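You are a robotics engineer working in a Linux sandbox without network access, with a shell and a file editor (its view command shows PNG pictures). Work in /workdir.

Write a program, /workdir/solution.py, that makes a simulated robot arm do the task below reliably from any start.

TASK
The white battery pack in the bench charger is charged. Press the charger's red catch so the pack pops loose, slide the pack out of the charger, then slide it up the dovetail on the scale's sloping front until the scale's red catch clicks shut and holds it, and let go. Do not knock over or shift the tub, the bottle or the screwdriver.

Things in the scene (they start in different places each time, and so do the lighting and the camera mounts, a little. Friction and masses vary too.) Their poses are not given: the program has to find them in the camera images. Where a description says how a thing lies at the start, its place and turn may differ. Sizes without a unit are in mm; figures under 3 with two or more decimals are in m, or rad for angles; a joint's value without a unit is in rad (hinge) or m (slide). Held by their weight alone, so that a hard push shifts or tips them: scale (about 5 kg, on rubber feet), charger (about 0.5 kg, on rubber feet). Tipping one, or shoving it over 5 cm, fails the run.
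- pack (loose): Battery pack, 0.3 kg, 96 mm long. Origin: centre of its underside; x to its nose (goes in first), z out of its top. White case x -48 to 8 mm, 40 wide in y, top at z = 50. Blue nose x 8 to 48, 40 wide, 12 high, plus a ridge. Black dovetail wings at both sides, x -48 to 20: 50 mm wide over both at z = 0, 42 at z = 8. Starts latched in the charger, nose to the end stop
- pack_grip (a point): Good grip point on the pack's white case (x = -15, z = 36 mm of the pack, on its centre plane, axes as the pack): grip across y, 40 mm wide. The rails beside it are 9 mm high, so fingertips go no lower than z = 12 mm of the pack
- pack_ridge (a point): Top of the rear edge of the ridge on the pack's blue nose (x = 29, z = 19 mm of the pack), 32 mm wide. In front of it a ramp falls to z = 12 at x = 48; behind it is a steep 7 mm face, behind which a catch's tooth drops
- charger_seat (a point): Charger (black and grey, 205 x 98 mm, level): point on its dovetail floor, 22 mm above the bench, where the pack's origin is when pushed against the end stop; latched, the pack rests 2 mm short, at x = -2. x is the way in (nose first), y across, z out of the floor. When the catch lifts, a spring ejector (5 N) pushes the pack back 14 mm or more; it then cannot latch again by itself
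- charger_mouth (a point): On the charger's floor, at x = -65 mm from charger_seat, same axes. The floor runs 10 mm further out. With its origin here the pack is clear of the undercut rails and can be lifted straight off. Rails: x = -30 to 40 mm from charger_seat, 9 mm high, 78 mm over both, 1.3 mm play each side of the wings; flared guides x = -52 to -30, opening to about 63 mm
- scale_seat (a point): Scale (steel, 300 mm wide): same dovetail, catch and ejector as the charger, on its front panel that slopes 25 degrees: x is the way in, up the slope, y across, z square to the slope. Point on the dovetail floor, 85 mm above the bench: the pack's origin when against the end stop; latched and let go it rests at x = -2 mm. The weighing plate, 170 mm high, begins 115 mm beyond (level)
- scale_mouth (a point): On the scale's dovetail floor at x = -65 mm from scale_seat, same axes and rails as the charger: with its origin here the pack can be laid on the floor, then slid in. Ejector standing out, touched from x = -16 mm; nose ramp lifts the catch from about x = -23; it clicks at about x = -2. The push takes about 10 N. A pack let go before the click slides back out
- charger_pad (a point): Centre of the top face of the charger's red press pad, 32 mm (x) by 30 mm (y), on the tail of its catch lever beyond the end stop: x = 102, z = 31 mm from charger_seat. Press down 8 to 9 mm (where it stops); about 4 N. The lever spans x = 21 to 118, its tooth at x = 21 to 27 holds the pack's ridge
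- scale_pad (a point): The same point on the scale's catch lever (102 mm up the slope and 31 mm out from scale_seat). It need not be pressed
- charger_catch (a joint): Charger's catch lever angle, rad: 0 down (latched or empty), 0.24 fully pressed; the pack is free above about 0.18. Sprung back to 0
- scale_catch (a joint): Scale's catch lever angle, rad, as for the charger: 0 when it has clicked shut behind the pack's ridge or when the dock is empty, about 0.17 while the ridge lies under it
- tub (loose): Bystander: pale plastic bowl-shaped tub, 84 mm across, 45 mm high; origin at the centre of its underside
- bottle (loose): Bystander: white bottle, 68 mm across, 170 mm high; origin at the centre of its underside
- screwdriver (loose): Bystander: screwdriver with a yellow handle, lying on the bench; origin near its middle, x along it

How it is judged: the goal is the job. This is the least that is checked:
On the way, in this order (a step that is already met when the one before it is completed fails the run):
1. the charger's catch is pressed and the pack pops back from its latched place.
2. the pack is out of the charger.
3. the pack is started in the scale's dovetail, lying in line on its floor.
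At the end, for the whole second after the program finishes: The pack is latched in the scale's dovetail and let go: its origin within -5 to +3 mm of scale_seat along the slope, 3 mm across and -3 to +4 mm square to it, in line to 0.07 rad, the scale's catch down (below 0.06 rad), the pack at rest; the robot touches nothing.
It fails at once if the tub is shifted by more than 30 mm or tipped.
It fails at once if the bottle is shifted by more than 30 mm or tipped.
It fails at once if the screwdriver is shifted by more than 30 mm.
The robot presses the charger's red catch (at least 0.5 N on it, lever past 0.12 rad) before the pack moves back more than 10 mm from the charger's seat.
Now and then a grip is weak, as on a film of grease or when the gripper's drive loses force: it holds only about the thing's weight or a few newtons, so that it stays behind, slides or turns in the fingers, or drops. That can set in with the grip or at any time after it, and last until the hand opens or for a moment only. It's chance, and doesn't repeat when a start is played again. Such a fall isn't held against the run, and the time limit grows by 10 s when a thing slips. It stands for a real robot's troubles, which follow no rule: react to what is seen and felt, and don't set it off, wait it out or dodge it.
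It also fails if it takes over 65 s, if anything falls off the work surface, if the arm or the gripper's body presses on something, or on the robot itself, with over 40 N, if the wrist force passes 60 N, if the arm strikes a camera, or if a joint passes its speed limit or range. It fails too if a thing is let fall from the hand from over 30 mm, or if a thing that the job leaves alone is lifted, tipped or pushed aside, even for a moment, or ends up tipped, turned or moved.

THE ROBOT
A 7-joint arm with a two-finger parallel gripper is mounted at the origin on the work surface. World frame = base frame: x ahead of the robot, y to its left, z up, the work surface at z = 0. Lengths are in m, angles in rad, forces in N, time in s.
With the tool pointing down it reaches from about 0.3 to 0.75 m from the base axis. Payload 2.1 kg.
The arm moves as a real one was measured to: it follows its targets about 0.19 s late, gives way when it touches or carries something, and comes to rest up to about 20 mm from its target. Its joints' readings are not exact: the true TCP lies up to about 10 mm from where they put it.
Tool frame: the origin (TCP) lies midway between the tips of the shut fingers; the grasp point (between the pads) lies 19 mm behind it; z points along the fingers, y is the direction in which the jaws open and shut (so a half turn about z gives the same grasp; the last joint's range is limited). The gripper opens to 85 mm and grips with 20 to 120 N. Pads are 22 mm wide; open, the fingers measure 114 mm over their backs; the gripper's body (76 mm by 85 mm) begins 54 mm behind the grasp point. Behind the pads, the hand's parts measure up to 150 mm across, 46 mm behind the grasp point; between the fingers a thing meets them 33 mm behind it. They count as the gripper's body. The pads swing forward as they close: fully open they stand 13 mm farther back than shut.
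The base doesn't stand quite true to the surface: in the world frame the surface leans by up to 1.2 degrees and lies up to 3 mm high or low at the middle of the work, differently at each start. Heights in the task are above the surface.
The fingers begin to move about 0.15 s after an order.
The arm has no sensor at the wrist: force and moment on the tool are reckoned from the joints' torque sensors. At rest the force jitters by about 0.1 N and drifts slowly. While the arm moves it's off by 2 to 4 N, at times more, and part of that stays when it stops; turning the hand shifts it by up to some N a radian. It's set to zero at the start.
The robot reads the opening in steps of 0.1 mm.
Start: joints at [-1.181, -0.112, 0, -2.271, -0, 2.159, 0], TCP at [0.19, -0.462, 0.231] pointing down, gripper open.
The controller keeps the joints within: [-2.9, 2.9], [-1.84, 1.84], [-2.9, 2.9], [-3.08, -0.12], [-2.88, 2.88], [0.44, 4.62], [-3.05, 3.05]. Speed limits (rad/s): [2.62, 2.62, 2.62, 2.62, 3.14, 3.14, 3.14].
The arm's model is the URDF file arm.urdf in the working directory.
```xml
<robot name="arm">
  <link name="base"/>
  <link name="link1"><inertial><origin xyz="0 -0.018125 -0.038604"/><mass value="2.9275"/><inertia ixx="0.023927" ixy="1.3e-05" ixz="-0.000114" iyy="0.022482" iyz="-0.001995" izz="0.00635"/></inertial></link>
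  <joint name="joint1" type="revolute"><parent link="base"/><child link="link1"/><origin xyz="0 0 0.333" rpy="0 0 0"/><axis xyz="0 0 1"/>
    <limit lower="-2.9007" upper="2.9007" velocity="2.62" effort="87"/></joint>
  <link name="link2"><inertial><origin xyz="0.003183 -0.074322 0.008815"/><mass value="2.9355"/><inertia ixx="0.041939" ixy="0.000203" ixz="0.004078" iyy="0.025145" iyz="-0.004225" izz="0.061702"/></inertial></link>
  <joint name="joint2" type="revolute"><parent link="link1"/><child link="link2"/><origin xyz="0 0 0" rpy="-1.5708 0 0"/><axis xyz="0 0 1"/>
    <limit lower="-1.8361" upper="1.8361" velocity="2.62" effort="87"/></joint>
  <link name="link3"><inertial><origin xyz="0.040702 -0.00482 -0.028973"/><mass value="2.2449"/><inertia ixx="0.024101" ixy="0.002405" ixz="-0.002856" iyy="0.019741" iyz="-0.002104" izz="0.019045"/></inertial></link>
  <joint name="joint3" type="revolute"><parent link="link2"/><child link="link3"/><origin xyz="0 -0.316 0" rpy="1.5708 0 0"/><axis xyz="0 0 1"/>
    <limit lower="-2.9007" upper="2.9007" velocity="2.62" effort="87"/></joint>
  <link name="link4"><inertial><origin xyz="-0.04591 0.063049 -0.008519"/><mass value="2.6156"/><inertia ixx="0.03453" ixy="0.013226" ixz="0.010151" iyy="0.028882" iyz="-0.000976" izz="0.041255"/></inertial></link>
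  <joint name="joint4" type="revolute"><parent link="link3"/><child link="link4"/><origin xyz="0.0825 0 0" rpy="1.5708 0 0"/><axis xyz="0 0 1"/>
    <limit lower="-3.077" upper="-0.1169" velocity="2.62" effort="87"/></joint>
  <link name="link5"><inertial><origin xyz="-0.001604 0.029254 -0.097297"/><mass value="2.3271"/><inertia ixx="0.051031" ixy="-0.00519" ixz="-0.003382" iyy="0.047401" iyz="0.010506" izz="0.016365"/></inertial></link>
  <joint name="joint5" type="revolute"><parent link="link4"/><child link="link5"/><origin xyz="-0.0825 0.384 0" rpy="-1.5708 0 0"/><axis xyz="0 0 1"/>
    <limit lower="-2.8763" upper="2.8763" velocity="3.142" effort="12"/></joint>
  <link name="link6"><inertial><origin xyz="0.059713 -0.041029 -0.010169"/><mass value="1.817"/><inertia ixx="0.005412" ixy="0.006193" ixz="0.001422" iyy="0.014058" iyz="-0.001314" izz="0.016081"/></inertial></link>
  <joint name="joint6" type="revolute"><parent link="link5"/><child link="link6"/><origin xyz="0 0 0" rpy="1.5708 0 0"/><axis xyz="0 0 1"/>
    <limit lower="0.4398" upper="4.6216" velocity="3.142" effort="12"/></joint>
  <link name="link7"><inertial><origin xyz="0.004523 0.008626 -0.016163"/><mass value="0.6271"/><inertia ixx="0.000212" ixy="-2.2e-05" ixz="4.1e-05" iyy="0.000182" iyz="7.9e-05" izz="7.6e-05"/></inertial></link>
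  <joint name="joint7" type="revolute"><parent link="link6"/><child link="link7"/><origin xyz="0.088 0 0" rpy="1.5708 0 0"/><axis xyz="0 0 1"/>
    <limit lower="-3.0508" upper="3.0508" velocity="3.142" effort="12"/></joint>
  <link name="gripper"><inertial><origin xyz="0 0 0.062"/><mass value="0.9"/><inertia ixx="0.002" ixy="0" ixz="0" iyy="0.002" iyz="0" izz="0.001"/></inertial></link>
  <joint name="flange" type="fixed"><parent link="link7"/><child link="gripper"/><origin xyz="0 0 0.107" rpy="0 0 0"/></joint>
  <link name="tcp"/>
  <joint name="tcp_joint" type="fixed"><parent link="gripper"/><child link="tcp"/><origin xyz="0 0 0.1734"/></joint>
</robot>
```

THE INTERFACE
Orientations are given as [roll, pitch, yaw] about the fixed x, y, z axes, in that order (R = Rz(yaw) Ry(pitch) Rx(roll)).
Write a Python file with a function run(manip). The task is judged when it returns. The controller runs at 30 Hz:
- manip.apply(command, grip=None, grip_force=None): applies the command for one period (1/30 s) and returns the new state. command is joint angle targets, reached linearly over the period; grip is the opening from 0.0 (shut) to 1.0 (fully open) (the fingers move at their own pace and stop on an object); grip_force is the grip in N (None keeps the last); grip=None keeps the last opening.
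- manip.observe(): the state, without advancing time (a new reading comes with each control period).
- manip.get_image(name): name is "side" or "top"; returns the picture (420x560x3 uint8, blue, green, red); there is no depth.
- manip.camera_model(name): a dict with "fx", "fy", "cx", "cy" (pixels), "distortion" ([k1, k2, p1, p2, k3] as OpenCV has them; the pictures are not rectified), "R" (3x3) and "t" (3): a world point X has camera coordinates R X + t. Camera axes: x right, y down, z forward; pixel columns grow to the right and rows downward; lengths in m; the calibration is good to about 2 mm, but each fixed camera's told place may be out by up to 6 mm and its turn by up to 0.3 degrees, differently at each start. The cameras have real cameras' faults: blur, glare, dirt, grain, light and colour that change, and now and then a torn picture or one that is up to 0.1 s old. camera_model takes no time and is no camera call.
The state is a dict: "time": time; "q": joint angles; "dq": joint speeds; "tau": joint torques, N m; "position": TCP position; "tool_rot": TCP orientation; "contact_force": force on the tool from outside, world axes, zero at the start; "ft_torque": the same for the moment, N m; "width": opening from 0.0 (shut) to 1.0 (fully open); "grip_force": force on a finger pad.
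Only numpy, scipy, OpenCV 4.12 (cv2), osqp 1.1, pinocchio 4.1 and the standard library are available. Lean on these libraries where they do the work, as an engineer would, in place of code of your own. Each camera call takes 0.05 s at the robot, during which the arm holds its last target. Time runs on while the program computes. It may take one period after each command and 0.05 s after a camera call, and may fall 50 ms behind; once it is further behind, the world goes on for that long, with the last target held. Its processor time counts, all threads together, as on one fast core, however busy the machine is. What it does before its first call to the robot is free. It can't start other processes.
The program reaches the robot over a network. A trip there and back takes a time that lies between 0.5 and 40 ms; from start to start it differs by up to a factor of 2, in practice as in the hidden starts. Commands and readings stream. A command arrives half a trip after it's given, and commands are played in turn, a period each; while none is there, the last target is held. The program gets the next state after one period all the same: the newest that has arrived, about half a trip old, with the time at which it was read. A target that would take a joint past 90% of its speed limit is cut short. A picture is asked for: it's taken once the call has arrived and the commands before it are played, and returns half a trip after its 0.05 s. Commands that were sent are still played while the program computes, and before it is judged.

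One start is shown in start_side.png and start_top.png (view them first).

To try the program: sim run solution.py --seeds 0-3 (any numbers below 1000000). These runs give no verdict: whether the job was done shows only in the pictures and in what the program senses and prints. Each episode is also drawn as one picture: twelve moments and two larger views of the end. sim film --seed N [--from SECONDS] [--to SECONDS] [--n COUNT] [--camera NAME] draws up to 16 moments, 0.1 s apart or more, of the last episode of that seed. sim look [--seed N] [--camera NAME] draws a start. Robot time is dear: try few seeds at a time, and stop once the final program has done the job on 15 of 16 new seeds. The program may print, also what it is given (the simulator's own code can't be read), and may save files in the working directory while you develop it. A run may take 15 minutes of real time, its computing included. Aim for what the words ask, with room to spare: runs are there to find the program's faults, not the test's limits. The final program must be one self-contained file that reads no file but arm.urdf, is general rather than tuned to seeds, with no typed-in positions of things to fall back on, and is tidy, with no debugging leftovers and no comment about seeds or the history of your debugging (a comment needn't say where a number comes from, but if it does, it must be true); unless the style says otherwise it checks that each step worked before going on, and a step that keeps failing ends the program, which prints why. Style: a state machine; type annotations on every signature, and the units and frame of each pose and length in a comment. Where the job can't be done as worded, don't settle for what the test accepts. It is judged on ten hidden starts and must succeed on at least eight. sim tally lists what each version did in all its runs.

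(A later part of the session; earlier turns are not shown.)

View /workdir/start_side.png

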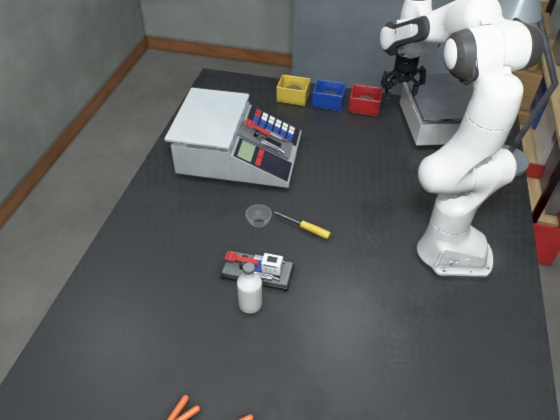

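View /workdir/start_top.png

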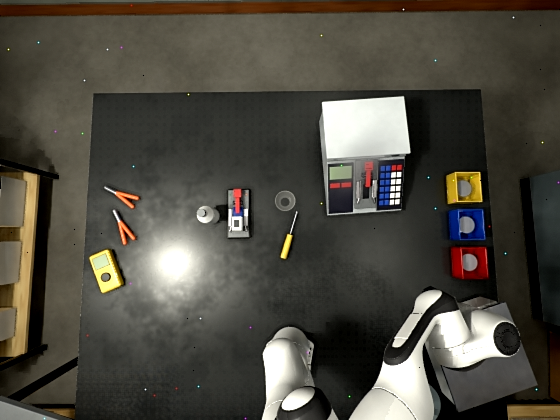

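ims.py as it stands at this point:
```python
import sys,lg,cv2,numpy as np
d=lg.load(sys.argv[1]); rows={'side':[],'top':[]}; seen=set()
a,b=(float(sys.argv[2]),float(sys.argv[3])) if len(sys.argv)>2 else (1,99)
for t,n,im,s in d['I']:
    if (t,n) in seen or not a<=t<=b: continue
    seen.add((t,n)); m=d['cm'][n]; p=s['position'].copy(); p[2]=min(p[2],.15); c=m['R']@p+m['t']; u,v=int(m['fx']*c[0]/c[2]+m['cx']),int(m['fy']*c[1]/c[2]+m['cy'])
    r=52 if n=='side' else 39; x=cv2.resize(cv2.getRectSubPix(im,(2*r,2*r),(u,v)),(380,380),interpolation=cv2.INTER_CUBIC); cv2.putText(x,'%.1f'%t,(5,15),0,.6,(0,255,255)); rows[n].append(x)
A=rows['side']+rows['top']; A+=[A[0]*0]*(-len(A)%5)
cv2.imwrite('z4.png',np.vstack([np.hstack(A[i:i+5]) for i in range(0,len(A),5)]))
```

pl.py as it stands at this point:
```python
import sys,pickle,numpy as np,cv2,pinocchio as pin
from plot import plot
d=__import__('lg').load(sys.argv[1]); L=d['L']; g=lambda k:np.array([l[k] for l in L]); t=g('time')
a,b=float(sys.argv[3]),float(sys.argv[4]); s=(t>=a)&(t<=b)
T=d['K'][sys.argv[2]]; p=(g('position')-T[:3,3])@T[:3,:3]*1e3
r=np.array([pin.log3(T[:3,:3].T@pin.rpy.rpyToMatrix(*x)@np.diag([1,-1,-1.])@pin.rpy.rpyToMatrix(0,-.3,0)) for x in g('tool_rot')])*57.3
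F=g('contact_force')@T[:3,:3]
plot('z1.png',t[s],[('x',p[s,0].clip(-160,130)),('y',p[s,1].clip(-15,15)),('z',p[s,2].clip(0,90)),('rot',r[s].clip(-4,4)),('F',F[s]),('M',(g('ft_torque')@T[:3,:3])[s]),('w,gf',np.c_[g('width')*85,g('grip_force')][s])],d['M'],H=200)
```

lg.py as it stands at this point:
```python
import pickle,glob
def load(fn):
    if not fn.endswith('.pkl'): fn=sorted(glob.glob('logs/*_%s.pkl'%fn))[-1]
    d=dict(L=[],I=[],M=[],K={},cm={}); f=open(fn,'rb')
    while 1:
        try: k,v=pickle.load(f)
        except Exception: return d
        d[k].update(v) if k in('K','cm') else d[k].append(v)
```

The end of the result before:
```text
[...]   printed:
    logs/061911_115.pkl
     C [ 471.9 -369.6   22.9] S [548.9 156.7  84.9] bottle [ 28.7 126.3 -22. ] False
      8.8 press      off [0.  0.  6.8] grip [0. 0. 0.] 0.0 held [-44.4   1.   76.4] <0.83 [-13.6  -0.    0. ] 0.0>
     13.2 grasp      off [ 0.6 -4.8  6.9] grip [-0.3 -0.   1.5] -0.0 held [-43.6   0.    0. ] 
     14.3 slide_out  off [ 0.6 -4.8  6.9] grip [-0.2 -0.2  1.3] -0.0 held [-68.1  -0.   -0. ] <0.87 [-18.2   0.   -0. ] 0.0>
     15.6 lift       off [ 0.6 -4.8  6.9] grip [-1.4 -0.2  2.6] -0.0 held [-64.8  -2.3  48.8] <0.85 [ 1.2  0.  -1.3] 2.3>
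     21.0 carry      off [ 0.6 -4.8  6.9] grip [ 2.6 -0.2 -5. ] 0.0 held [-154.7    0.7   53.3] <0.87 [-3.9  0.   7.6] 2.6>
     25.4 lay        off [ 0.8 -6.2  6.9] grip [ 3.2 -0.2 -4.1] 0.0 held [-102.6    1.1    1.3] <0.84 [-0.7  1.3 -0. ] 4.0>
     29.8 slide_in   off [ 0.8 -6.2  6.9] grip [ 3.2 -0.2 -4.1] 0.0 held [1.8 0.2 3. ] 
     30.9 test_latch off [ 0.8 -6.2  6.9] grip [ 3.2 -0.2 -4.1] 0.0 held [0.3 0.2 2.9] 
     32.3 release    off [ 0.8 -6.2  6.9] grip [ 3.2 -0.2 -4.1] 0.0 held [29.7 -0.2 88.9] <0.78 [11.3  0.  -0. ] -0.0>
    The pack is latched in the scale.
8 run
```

```bash
cd /workdir; python3 ims.py 526; cp z4.png z2.png; python3 pl.py 526 S 20 41; cp z1.png z3.png; python3 ims.py 709;  python3 pl.py 709 S 20 37; python3 - <<'E'
import lg,glob,numpy as np
for f in sorted(glob.glob('logs/061[5-9]*.pkl')):
    d=lg.load(f); L=[l for l in d['L']]; o=[];p=None
    for l in L:
        k=(round(l['width']*85),round(l['grip_force']/4)) if l['grip_force']>10 and l['g']==0 else None
        if k!=p and k: o.append('%.1f:%.1f/%.0f'%(l['time'],l['width']*85,l['grip_force']))
        p=k
    print(f,' '.join(o[:40]))
E
```

View /workdir/z2.png

View /workdir/z3.png

View /workdir/z4.png

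View /workdir/z1.png

```text
logs/061557_298.pkl 13.1:41.9/40 13.1:41.3/60 13.1:40.9/75 33.4:39.1/56 33.5:38.8/80
logs/061557_88.pkl 13.1:39.3/58 13.1:38.9/79
logs/061735_508.pkl 13.0:40.0/46 13.0:39.5/71 13.1:39.4/79
logs/061735_526.pkl 13.4:40.0/46 13.4:39.5/70 13.4:39.3/78 13.5:39.3/78 13.9:39.3/78 14.4:38.7/93 14.5:39.4/37 14.5:39.5/23 14.6:39.5/21 15.0:38.8/84 15.1:38.8/80 44.0:38.8/82 44.0:38.8/82 49.9:39.1/59 50.0:38.9/80 50.6:39.0/75 50.6:39.0/74 70.2:39.3/59 70.2:39.0/80 80.5:38.9/82 83.1:38.9/82 83.1:38.9/82 83.2:38.9/82
logs/061735_615.pkl 12.9:39.1/56 13.0:38.8/80 22.6:38.8/82 22.7:38.8/82 24.1:38.8/82 24.1:38.8/82 24.6:38.8/82 24.7:38.8/82 25.1:38.8/82 25.2:38.8/82 26.0:38.8/82 26.1:38.8/82 26.4:38.8/82 26.4:38.8/82 26.8:38.8/82 26.9:38.8/82
logs/061735_771.pkl 13.6:39.9/38 13.7:39.4/64 13.7:39.1/79
logs/061819_679.pkl 17.0:39.1/54 17.0:38.7/80
logs/061822_709.pkl 12.8:39.9/39 12.8:39.3/62 12.8:39.0/79 26.4:38.8/83 29.0:38.8/82 30.3:38.8/82 32.5:38.9/86 32.5:38.9/86 32.8:38.9/86 33.1:38.9/85 34.8:38.8/80 35.0:38.7/83 35.0:38.7/86 35.1:38.7/85 35.1:38.7/86
logs/061826_569.pkl 13.1:39.9/42 13.2:39.4/66 13.2:39.1/78
logs/061911_115.pkl 12.9:39.9/41 12.9:39.4/66 12.9:39.1/78
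```

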